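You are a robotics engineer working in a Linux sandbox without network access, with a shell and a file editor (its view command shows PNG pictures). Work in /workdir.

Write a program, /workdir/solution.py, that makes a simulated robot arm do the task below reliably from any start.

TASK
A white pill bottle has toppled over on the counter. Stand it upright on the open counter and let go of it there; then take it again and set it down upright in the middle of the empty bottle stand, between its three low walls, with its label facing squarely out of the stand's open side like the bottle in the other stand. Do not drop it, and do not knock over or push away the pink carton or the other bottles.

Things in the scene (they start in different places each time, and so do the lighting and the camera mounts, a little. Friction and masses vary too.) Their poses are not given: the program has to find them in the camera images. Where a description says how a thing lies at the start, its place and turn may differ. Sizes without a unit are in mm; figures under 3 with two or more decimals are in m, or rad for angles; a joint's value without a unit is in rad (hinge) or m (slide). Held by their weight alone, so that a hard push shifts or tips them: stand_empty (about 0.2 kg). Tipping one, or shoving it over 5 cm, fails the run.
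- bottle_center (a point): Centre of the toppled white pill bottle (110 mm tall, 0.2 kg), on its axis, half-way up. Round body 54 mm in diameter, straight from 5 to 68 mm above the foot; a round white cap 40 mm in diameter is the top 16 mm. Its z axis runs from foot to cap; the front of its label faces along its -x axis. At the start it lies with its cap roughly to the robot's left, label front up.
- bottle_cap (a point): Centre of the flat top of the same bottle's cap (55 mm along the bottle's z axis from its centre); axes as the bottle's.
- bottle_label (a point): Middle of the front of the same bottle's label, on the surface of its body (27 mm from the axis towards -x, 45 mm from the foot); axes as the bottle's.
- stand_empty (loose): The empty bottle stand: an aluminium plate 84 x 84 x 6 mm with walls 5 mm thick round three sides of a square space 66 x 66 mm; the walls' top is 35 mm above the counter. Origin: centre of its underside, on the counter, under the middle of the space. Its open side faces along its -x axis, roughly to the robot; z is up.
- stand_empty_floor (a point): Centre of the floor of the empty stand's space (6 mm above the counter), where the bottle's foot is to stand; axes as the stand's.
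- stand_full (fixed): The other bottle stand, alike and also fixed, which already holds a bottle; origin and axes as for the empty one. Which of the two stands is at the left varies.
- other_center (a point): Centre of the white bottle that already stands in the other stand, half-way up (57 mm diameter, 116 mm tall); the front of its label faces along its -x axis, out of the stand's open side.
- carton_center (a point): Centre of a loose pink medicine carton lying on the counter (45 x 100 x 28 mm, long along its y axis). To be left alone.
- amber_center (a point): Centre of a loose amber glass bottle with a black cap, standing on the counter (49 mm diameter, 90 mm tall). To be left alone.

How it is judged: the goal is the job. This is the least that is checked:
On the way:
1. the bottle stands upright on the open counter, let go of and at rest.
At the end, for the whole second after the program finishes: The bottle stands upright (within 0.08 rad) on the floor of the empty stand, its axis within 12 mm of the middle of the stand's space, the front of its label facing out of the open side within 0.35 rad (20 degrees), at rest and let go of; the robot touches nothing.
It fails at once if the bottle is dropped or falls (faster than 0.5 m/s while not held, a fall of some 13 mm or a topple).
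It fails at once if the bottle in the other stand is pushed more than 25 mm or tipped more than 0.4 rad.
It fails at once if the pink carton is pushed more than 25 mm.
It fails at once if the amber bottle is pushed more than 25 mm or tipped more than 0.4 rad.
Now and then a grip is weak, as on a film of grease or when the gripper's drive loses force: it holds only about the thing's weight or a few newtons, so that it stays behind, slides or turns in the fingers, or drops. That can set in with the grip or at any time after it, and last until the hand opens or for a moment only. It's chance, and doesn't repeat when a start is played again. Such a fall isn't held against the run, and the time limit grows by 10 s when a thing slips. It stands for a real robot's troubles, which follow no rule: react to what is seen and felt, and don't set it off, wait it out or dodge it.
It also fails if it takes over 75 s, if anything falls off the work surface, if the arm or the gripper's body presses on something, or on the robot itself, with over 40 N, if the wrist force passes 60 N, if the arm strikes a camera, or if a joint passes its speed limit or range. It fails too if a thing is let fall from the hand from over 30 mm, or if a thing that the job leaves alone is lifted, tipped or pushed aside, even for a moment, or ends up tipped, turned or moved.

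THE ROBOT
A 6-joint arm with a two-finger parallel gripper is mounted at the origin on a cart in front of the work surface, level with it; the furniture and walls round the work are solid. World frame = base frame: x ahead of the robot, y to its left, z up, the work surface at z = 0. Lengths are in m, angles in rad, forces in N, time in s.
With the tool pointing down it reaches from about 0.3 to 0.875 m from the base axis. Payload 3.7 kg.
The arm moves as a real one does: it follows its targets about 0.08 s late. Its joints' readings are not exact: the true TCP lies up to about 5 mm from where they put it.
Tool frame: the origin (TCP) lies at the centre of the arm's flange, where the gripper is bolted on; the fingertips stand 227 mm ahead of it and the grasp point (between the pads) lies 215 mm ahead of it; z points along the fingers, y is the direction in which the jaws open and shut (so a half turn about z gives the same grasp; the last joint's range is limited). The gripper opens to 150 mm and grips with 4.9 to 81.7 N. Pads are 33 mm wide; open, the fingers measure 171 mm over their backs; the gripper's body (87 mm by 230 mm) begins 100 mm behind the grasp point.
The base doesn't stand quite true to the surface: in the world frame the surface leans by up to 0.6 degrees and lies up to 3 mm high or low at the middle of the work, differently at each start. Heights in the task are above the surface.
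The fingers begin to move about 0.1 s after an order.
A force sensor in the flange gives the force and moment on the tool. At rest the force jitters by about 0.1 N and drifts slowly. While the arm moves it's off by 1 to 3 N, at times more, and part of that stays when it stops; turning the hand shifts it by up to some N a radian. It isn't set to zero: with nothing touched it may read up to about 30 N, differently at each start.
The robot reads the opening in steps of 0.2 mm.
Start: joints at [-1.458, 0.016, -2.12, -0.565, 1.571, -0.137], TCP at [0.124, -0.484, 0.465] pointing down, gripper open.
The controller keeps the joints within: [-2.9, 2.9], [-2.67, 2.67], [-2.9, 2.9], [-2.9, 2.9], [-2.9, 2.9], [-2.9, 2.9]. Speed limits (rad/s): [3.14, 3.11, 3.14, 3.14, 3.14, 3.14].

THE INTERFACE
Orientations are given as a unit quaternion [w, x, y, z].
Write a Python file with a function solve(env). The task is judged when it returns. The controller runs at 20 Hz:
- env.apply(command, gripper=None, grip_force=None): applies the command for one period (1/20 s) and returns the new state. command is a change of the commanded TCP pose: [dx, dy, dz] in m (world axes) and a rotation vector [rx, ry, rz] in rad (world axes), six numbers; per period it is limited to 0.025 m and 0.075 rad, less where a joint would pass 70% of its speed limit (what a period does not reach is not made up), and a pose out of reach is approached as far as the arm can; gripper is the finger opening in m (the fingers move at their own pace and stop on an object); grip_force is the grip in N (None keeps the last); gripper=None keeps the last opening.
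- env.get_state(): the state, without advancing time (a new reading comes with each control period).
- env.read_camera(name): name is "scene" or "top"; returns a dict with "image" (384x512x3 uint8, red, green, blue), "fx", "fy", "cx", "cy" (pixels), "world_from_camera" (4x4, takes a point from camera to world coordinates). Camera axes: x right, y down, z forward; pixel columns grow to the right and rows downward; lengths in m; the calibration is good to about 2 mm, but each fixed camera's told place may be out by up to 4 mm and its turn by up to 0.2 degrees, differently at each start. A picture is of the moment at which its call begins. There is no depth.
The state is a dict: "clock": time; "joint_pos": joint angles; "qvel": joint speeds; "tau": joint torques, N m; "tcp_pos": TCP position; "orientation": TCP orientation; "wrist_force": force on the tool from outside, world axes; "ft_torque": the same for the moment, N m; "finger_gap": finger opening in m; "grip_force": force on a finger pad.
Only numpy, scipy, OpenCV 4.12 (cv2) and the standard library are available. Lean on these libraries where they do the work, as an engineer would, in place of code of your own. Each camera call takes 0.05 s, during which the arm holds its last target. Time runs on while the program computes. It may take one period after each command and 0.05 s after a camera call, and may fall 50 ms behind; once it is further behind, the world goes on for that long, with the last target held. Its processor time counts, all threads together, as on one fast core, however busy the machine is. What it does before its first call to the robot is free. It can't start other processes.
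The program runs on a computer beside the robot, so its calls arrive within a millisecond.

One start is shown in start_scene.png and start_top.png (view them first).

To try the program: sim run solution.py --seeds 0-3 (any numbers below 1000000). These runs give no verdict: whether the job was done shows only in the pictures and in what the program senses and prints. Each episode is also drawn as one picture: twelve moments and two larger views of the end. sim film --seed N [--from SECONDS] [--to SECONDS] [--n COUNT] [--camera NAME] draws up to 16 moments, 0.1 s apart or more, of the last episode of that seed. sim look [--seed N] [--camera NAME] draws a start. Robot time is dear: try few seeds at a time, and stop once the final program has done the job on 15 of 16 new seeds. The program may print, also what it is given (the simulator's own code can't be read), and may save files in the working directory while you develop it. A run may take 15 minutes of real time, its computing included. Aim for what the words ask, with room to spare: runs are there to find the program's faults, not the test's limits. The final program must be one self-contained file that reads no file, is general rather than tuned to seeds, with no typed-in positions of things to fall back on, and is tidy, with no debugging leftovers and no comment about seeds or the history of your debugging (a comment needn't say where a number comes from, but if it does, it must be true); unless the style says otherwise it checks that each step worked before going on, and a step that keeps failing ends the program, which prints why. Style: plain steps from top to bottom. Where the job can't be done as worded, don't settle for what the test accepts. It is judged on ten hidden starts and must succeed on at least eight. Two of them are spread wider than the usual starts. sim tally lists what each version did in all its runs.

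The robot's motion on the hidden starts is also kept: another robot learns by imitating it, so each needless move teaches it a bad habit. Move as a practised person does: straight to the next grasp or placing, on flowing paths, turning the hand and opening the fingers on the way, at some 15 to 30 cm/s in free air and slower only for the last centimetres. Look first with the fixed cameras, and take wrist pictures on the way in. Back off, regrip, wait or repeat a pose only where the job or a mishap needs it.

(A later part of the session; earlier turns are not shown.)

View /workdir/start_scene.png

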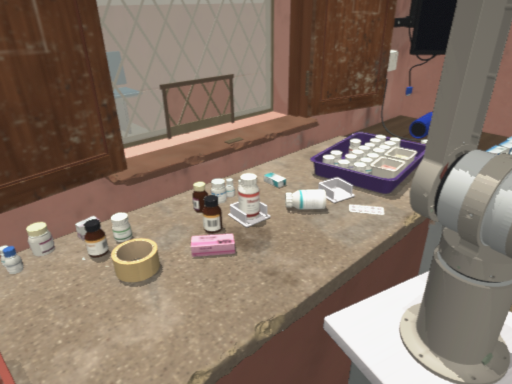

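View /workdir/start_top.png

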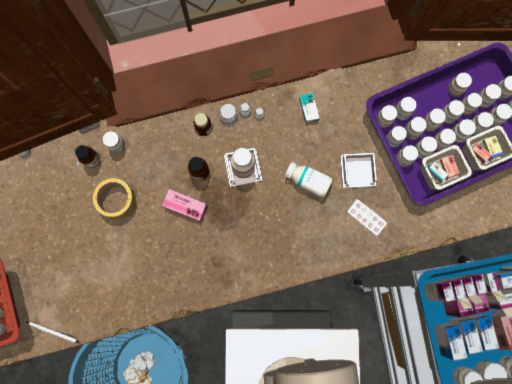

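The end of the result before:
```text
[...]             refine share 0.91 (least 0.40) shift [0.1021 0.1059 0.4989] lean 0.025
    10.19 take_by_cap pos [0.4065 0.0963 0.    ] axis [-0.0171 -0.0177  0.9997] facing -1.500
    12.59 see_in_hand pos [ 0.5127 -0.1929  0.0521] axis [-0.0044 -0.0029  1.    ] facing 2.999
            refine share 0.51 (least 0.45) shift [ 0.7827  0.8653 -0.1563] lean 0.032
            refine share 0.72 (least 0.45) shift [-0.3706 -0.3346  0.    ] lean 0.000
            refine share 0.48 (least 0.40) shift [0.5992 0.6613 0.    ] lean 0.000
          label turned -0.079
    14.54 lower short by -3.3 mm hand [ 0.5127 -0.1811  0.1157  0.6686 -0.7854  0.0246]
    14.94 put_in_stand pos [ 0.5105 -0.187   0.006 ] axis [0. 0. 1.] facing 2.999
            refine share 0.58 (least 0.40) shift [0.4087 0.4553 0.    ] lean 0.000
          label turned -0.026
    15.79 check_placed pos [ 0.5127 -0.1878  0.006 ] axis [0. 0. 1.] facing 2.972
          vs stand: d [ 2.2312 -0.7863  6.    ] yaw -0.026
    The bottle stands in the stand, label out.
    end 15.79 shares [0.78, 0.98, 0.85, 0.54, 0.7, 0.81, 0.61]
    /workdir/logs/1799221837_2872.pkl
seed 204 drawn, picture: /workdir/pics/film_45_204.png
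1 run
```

```bash
cd /workdir; awk 'length>120{print FILENAME": "FNR}' solution.py; python3 -m pyflakes solution.py 2>&1 | head; grep -n -i "seed\|debug\|pickle\|open(" solution.py; md5sum solution.py; sim run solution.py --seeds 300-303; cat ends.py
```

```text
f699a604dff5f5251d1d25d2ea5485f9  solution.py
seed 300: ran (17.2 s, 0.3 s of it while the program computed)
  peaks (forces smoothed over 0.04 s; joint_speed as a share of its limit): {'wrist_N': 7.3, 'joint_speed': 0.5}
  printed:
    The bottle stands in the stand, label out.
seed 301: ran (18.0 s, 0.3 s of it while the program computed)
  peaks (forces smoothed over 0.04 s; joint_speed as a share of its limit): {'wrist_N': 5.86, 'joint_speed': 0.49}
  printed:
    The bottle stands in the stand, label out.
seed 302: ran (16.8 s, 0.3 s of it while the program computed)
  peaks (forces smoothed over 0.04 s; joint_speed as a share of its limit): {'wrist_N': 6.77, 'joint_speed': 0.5}
  printed:
    The bottle stands in the stand, label out.
seed 303: ran (16.85 s, 0.25 s of it while the program computed)
  peaks (forces smoothed over 0.04 s; joint_speed as a share of its limit): {'wrist_N': 4.69, 'joint_speed': 0.49}
  printed:
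    The bottle stands in the stand, label out.
seed 300 drawn, picture: /workdir/pics/film_49_300.png
seed 301 drawn, picture: /workdir/pics/film_49_301.png
seed 302 drawn, picture: /workdir/pics/film_49_302.png
seed 303 drawn, picture: /workdir/pics/film_49_303.png
4 run
import cv2,numpy as np,sys
T=[]
for f in sys.argv[1:]:
    im=cv2.imread(f); t=np.hstack([cv2.resize(im[800:980,190:460],None,fx=1.7,fy=1.7,interpolation=cv2.INTER_CUBIC),cv2.resize(im[800:980,790:1060],None,fx=1.7,fy=1.7,interpolation=cv2.INTER_CUBIC)])
    cv2.putText(t,f[-7:-4],(5,22),0,.8,(0,255,255),2); T.append(t)
if len(T)%2: T.append(T[0]*0)
cv2.imwrite('p.png',np.vstack([np.hstack(T[i:i+2]) for i in range(0,len(T),2)]))
```

View /workdir/pics/film_49_301.png

```bash
cd /workdir; python3 ends.py pics/film_49_30*.png
```

View /workdir/p.png

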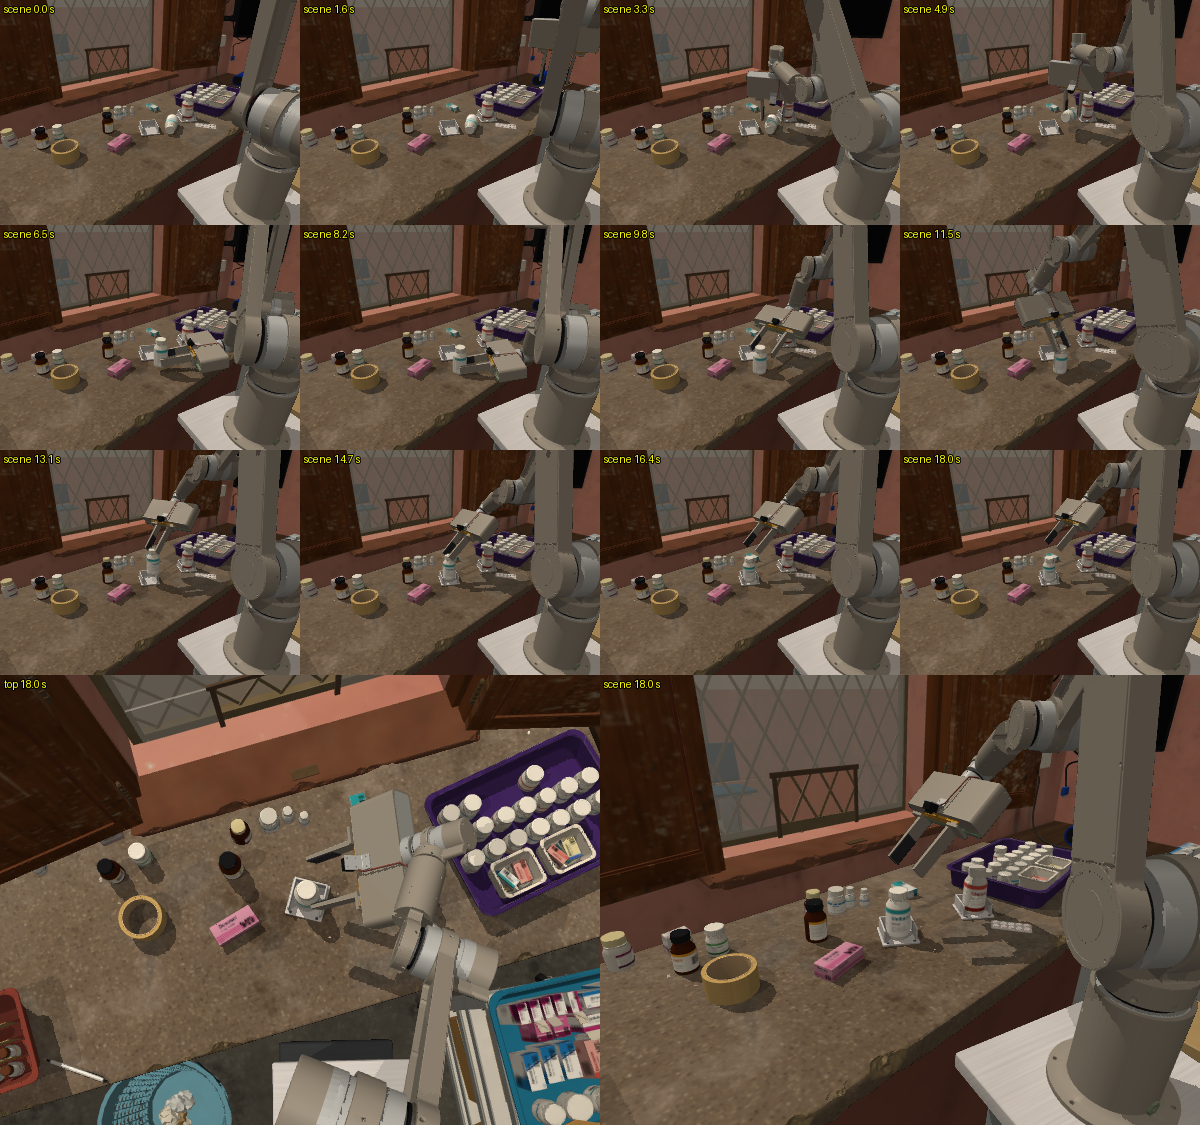

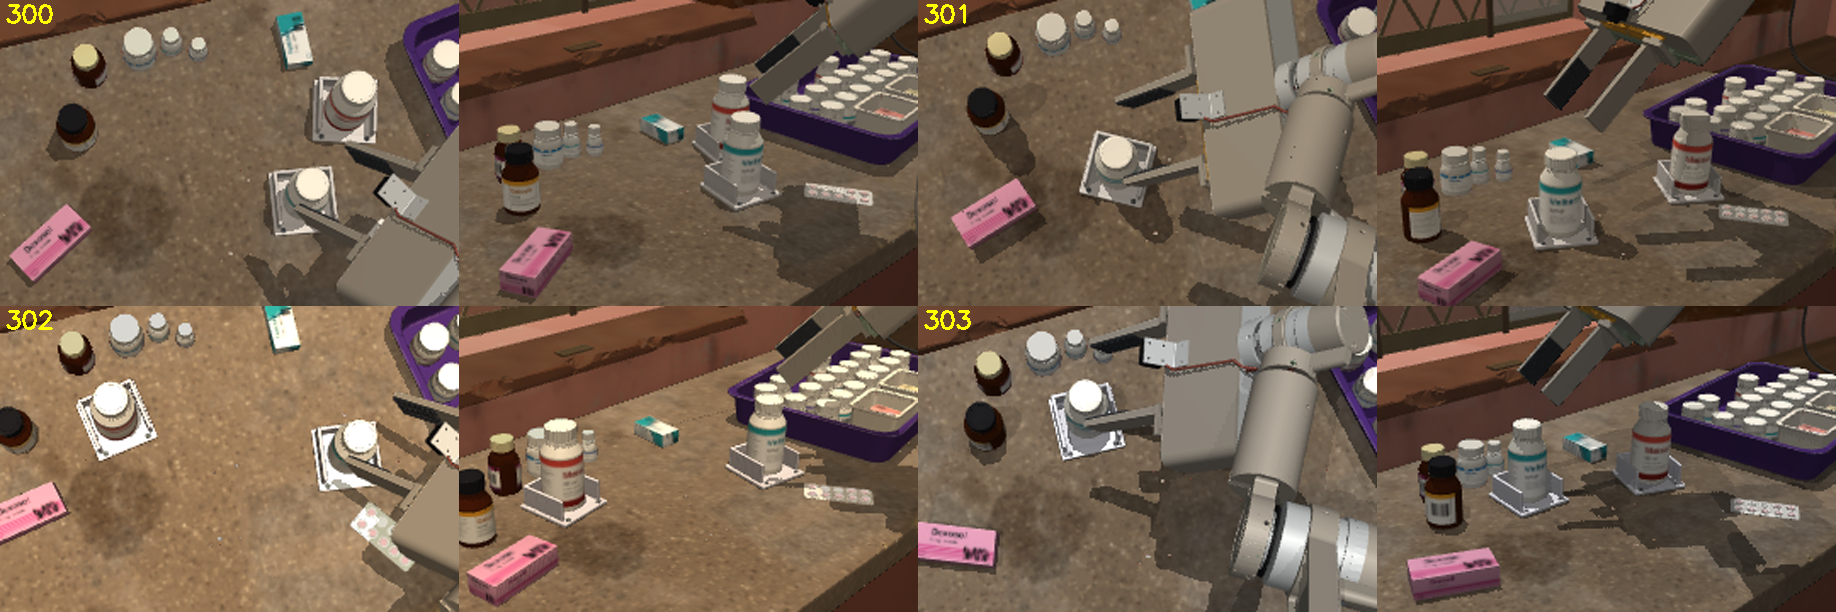

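```bash
cd /workdir; sim run solution.py --seeds 304-307; python3 ends.py pics/film_*_30[4-7].png
```

View /workdir/p.png

```text
seed 304: ran (19.45 s, 0.3 s of it while the program computed)
  peaks (forces smoothed over 0.04 s; joint_speed as a share of its limit): {'wrist_N': 8.05, 'joint_speed': 0.54}
  printed:
    The bottle stands in the stand, label out.
seed 305: ran (17.51 s, 0.31 s of it while the program computed)
  peaks (forces smoothed over 0.04 s; joint_speed as a share of its limit): {'wrist_N': 5.57, 'joint_speed': 0.44}
  printed:
    The bottle stands in the stand, label out.
seed 306: ran (17.09 s, 0.29 s of it while the program computed)
  peaks (forces smoothed over 0.04 s; joint_speed as a share of its limit): {'wrist_N': 4.45, 'joint_speed': 0.5}
  printed:
    The bottle stands in the stand, label out.
seed 307: ran (17.13 s, 0.28 s of it while the program computed)
  peaks (forces smoothed over 0.04 s; joint_speed as a share of its limit): {'wrist_N': 20.37, 'joint_speed': 0.44}
  printed:
    The bottle stands in the stand, label out.
seed 304 drawn, picture: /workdir/pics/film_53_304.png
seed 305 drawn, picture: /workdir/pics/film_53_305.png
seed 306 drawn, picture: /workdir/pics/film_53_306.png
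seed 307 drawn, picture: /workdir/pics/film_53_307.png
4 run
```

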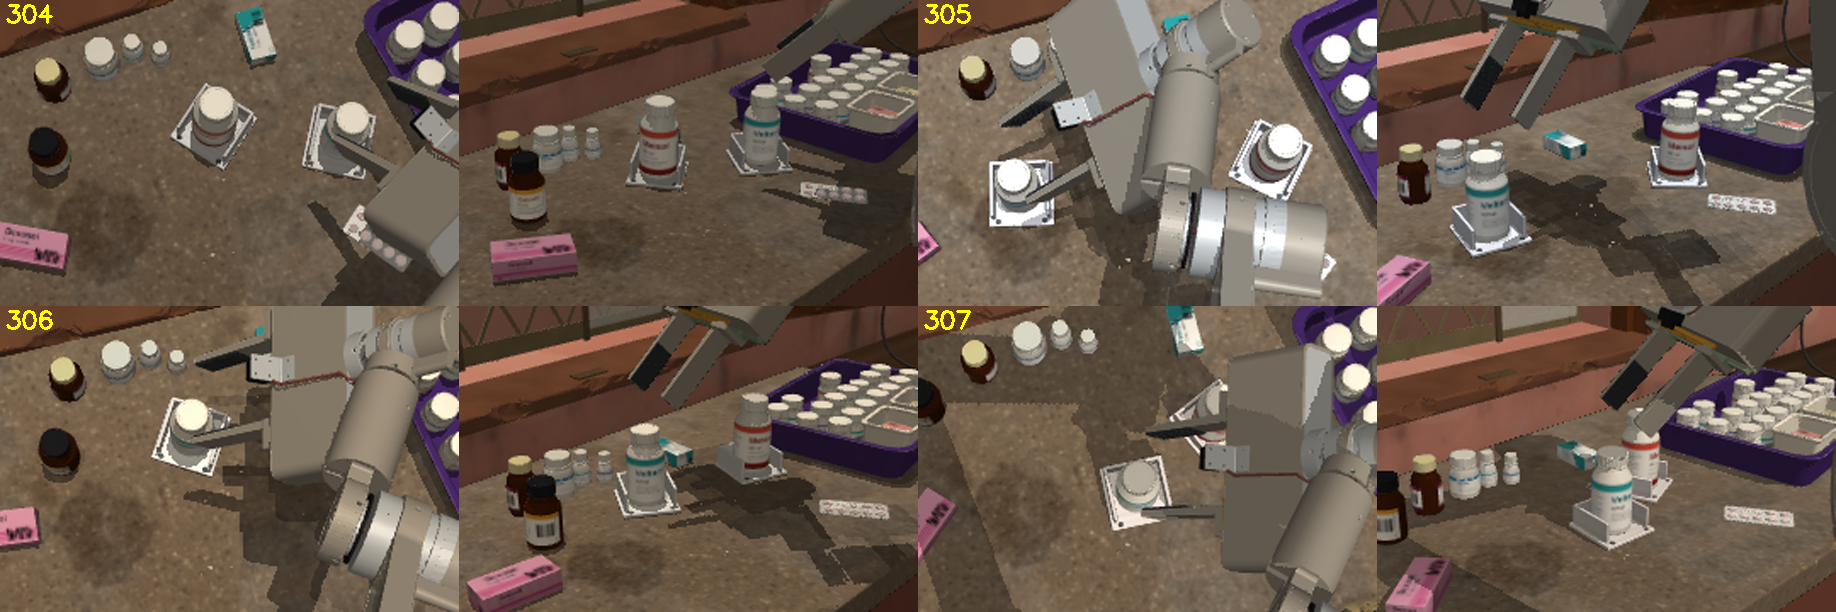

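```bash
cd /workdir; sim run solution.py --seeds 308-311; python3 ends.py pics/film_*_30[89].png pics/film_*_31[01].png
```

View /workdir/p.png

```text
seed 308: ran (17.47 s, 0.27 s of it while the program computed)
  peaks (forces smoothed over 0.04 s; joint_speed as a share of its limit): {'wrist_N': 8.55, 'joint_speed': 0.45}
  printed:
    The bottle stands in the stand, label out.
seed 309: ran (17.07 s, 0.32 s of it while the program computed)
  peaks (forces smoothed over 0.04 s; joint_speed as a share of its limit): {'wrist_N': 9.52, 'joint_speed': 0.48}
  printed:
    The bottle stands in the stand, label out.
seed 310: ran (16.69 s, 0.34 s of it while the program computed)
  peaks (forces smoothed over 0.04 s; joint_speed as a share of its limit): {'wrist_N': 7.41, 'joint_speed': 0.51}
  printed:
    The bottle stands in the stand, label out.
seed 311: ran (17.92 s, 0.32 s of it while the program computed)
  peaks (forces smoothed over 0.04 s; joint_speed as a share of its limit): {'wrist_N': 6.73, 'joint_speed': 0.5}
  printed:
    The bottle stands in the stand, label out.
seed 308 drawn, picture: /workdir/pics/film_57_308.png
seed 309 drawn, picture: /workdir/pics/film_57_309.png
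seed 310 drawn, picture: /workdir/pics/film_57_310.png
seed 311 drawn, picture: /workdir/pics/film_57_311.png
4 run
```

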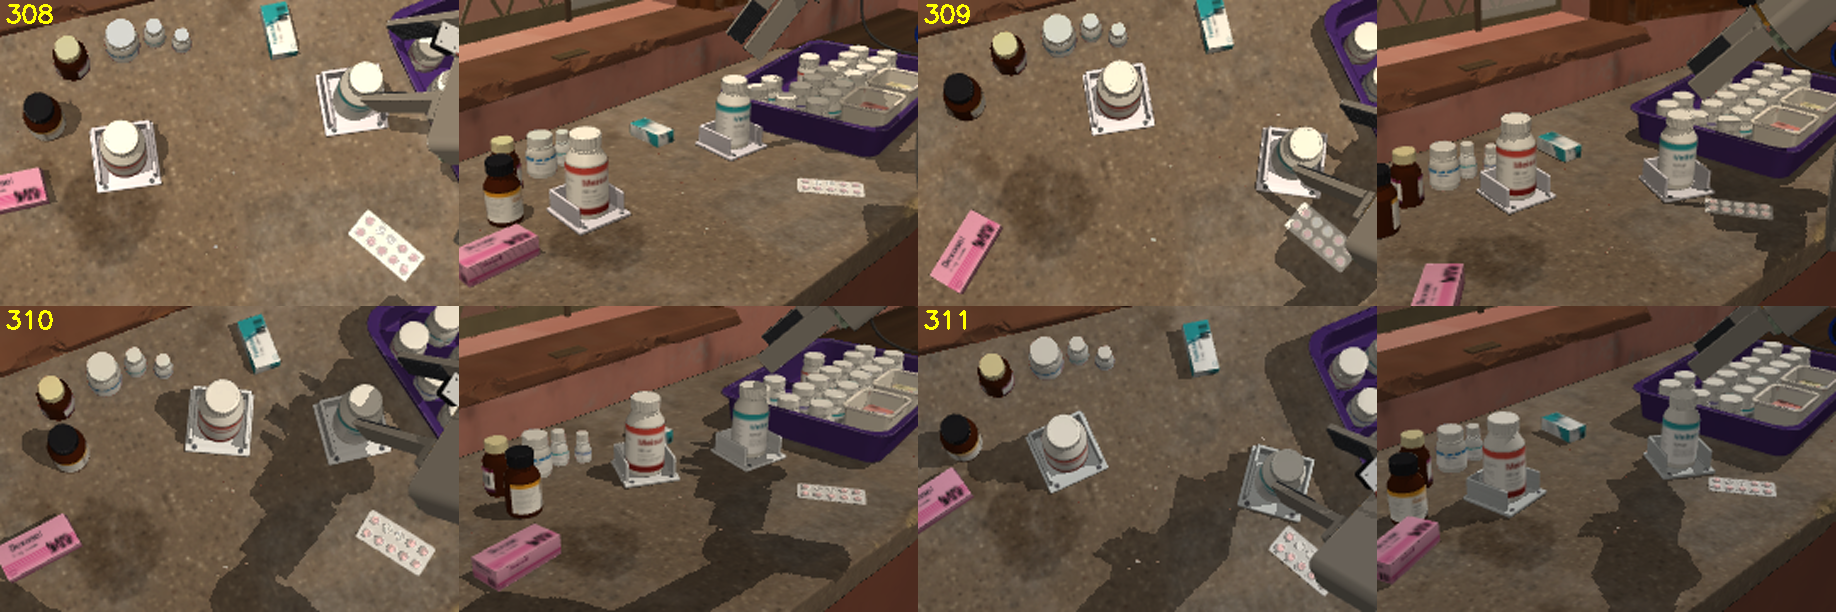

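```bash
cd /workdir; sim run solution.py --seeds 312-315; python3 ends.py pics/film_*_31[2-5].png; md5sum solution.py; sim tally | tail -40
```

View /workdir/p.png

```text
seed 312: ran (19.49 s, 0.34 s of it while the program computed)
  peaks (forces smoothed over 0.04 s; joint_speed as a share of its limit): {'wrist_N': 13.32, 'joint_speed': 0.45}
  printed:
    The bottle stands in the stand, label out.
seed 313: ran (19.93 s, 0.28 s of it while the program computed)
  peaks (forces smoothed over 0.04 s; joint_speed as a share of its limit): {'wrist_N': 8.99, 'joint_speed': 0.49}
  printed:
    The bottle stands in the stand, label out.
seed 314: ran (18.26 s, 0.31 s of it while the program computed)
  peaks (forces smoothed over 0.04 s; joint_speed as a share of its limit): {'wrist_N': 6.52, 'joint_speed': 0.5}
  printed:
    The bottle stands in the stand, label out.
seed 315: ran (15.97 s, 0.33 s of it while the program computed)
  peaks (forces smoothed over 0.04 s; joint_speed as a share of its limit): {'wrist_N': 11.4, 'joint_speed': 0.5}
  printed:
    The bottle stands in the stand, label out.
seed 312 drawn, picture: /workdir/pics/film_61_312.png
seed 313 drawn, picture: /workdir/pics/film_61_313.png
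seed 314 drawn, picture: /workdir/pics/film_61_314.png
seed 315 drawn, picture: /workdir/pics/film_61_315.png
4 run
f699a604dff5f5251d1d25d2ea5485f9  solution.py
versions 1-8: 24 runs
version 9, b.py: 1 runs, on seeds 2; peak wrist force 5 N, highest fall 9 mm, largest shift of a thing to be left alone 0 mm
version 10, c.py: 1 runs, on seeds 4; peak wrist force 8 N, highest fall 40 mm, largest shift of a thing to be left alone 0 mm
version 11, d.py: 1 runs, on seeds 7; peak wrist force 65 N, highest fall 14 mm, largest shift of a thing to be left alone 0 mm
version 12, dev.py: 6 runs, on seeds 100-105; peak wrist force 29 N, highest fall 0 mm, largest shift of a thing to be left alone 0 mm
version 13, a.py: 1 runs, on seeds 106; peak wrist force 8 N, highest fall 0 mm, largest shift of a thing to be left alone 0 mm
version 14, b.py: 1 runs, on seeds 107; peak wrist force 8 N, highest fall 24 mm, largest shift of a thing to be left alone 0 mm
version 15, c.py: 1 runs, on seeds 1; peak wrist force 7 N, highest fall 0 mm, largest shift of a thing to be left alone 0 mm
version 16, d.py: 1 runs, on seeds 0; peak wrist force 6 N, highest fall 0 mm, largest shift of a thing to be left alone 0 mm
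version 17, solution.py: 6 runs, on seeds 200-205; peak wrist force 20 N, highest fall 0 mm, largest shift of a thing to be left alone 0 mm
version 18, dev.py: 1 runs, on seeds 204; peak wrist force 11 N, highest fall 0 mm, largest shift of a thing to be left alone 0 mm
version 19, dev.py: 1 runs, on seeds 204; peak wrist force 11 N, highest fall 0 mm, largest shift of a thing to be left alone 0 mm
version 20, solution.py as it stands: 16 runs, on seeds 300-315; peak wrist force 20 N, highest fall 0 mm, largest shift of a thing to be left alone 0 mm
```

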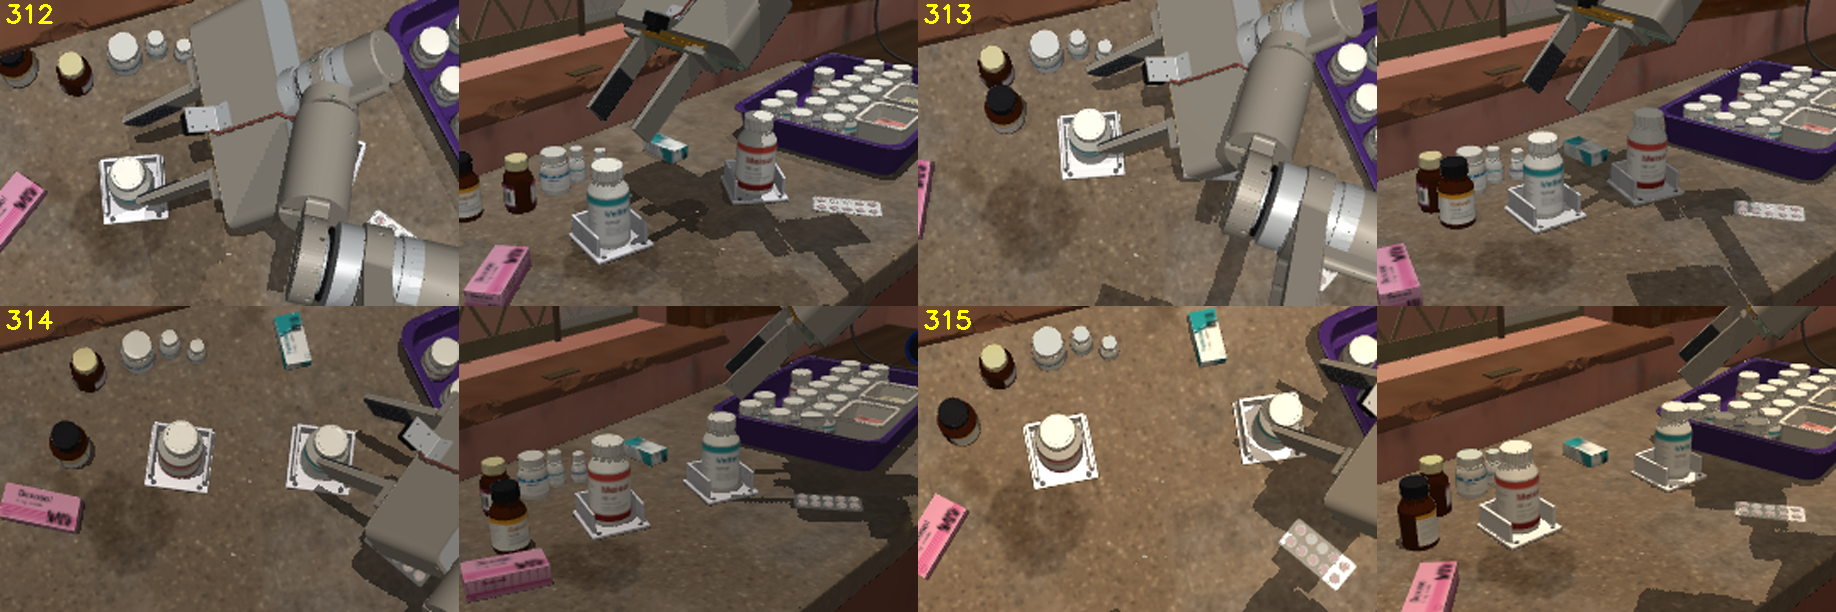

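```bash
cd /workdir; python3 -c "
import cv2,numpy as np,glob
cv2.imwrite('p.png',np.vstack([cv2.imread(glob.glob(f'pics/film_*_{s}.png')[0])[:675] for s in (304,312,313)]))"
```

View /workdir/p.png

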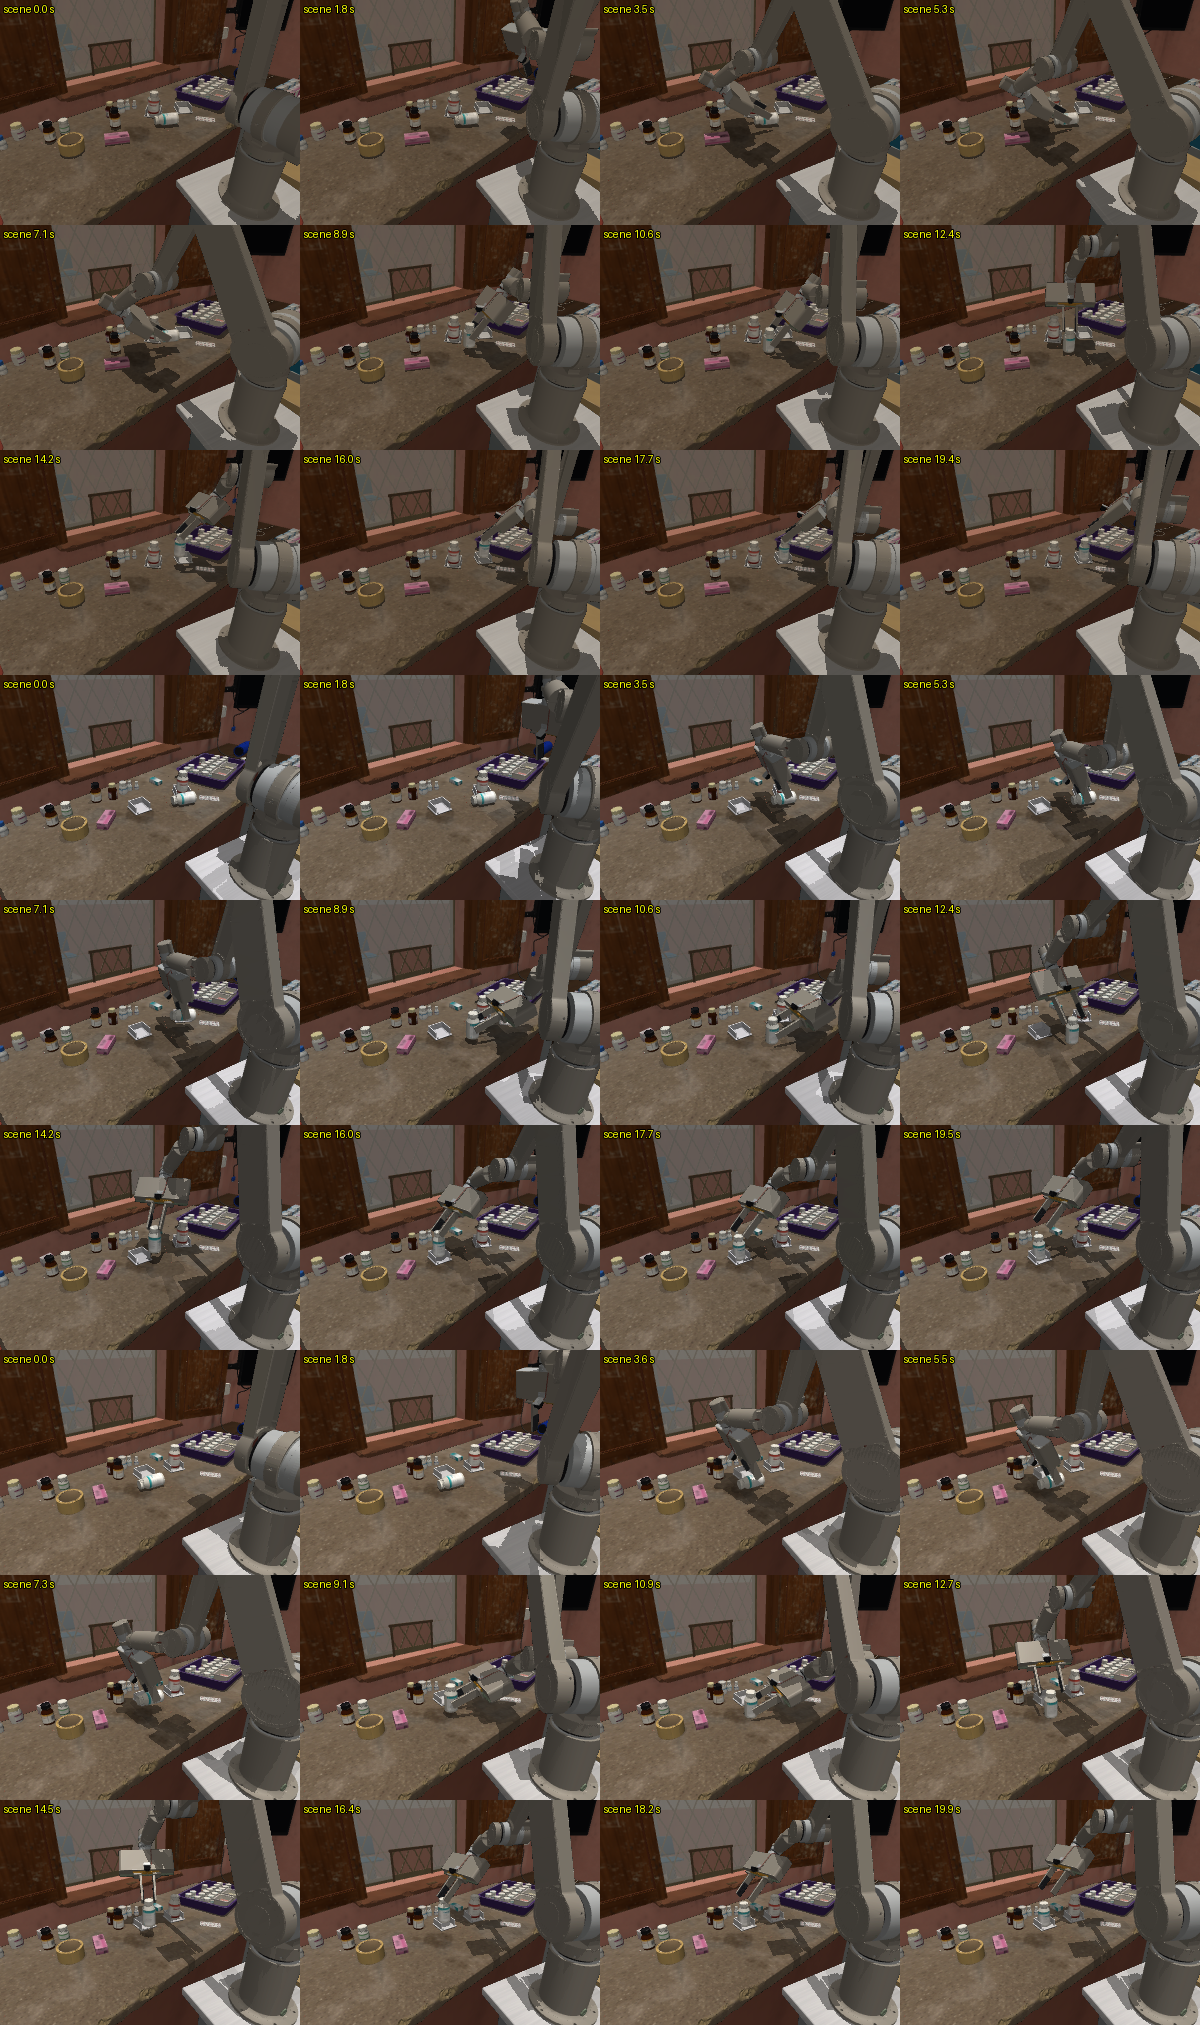

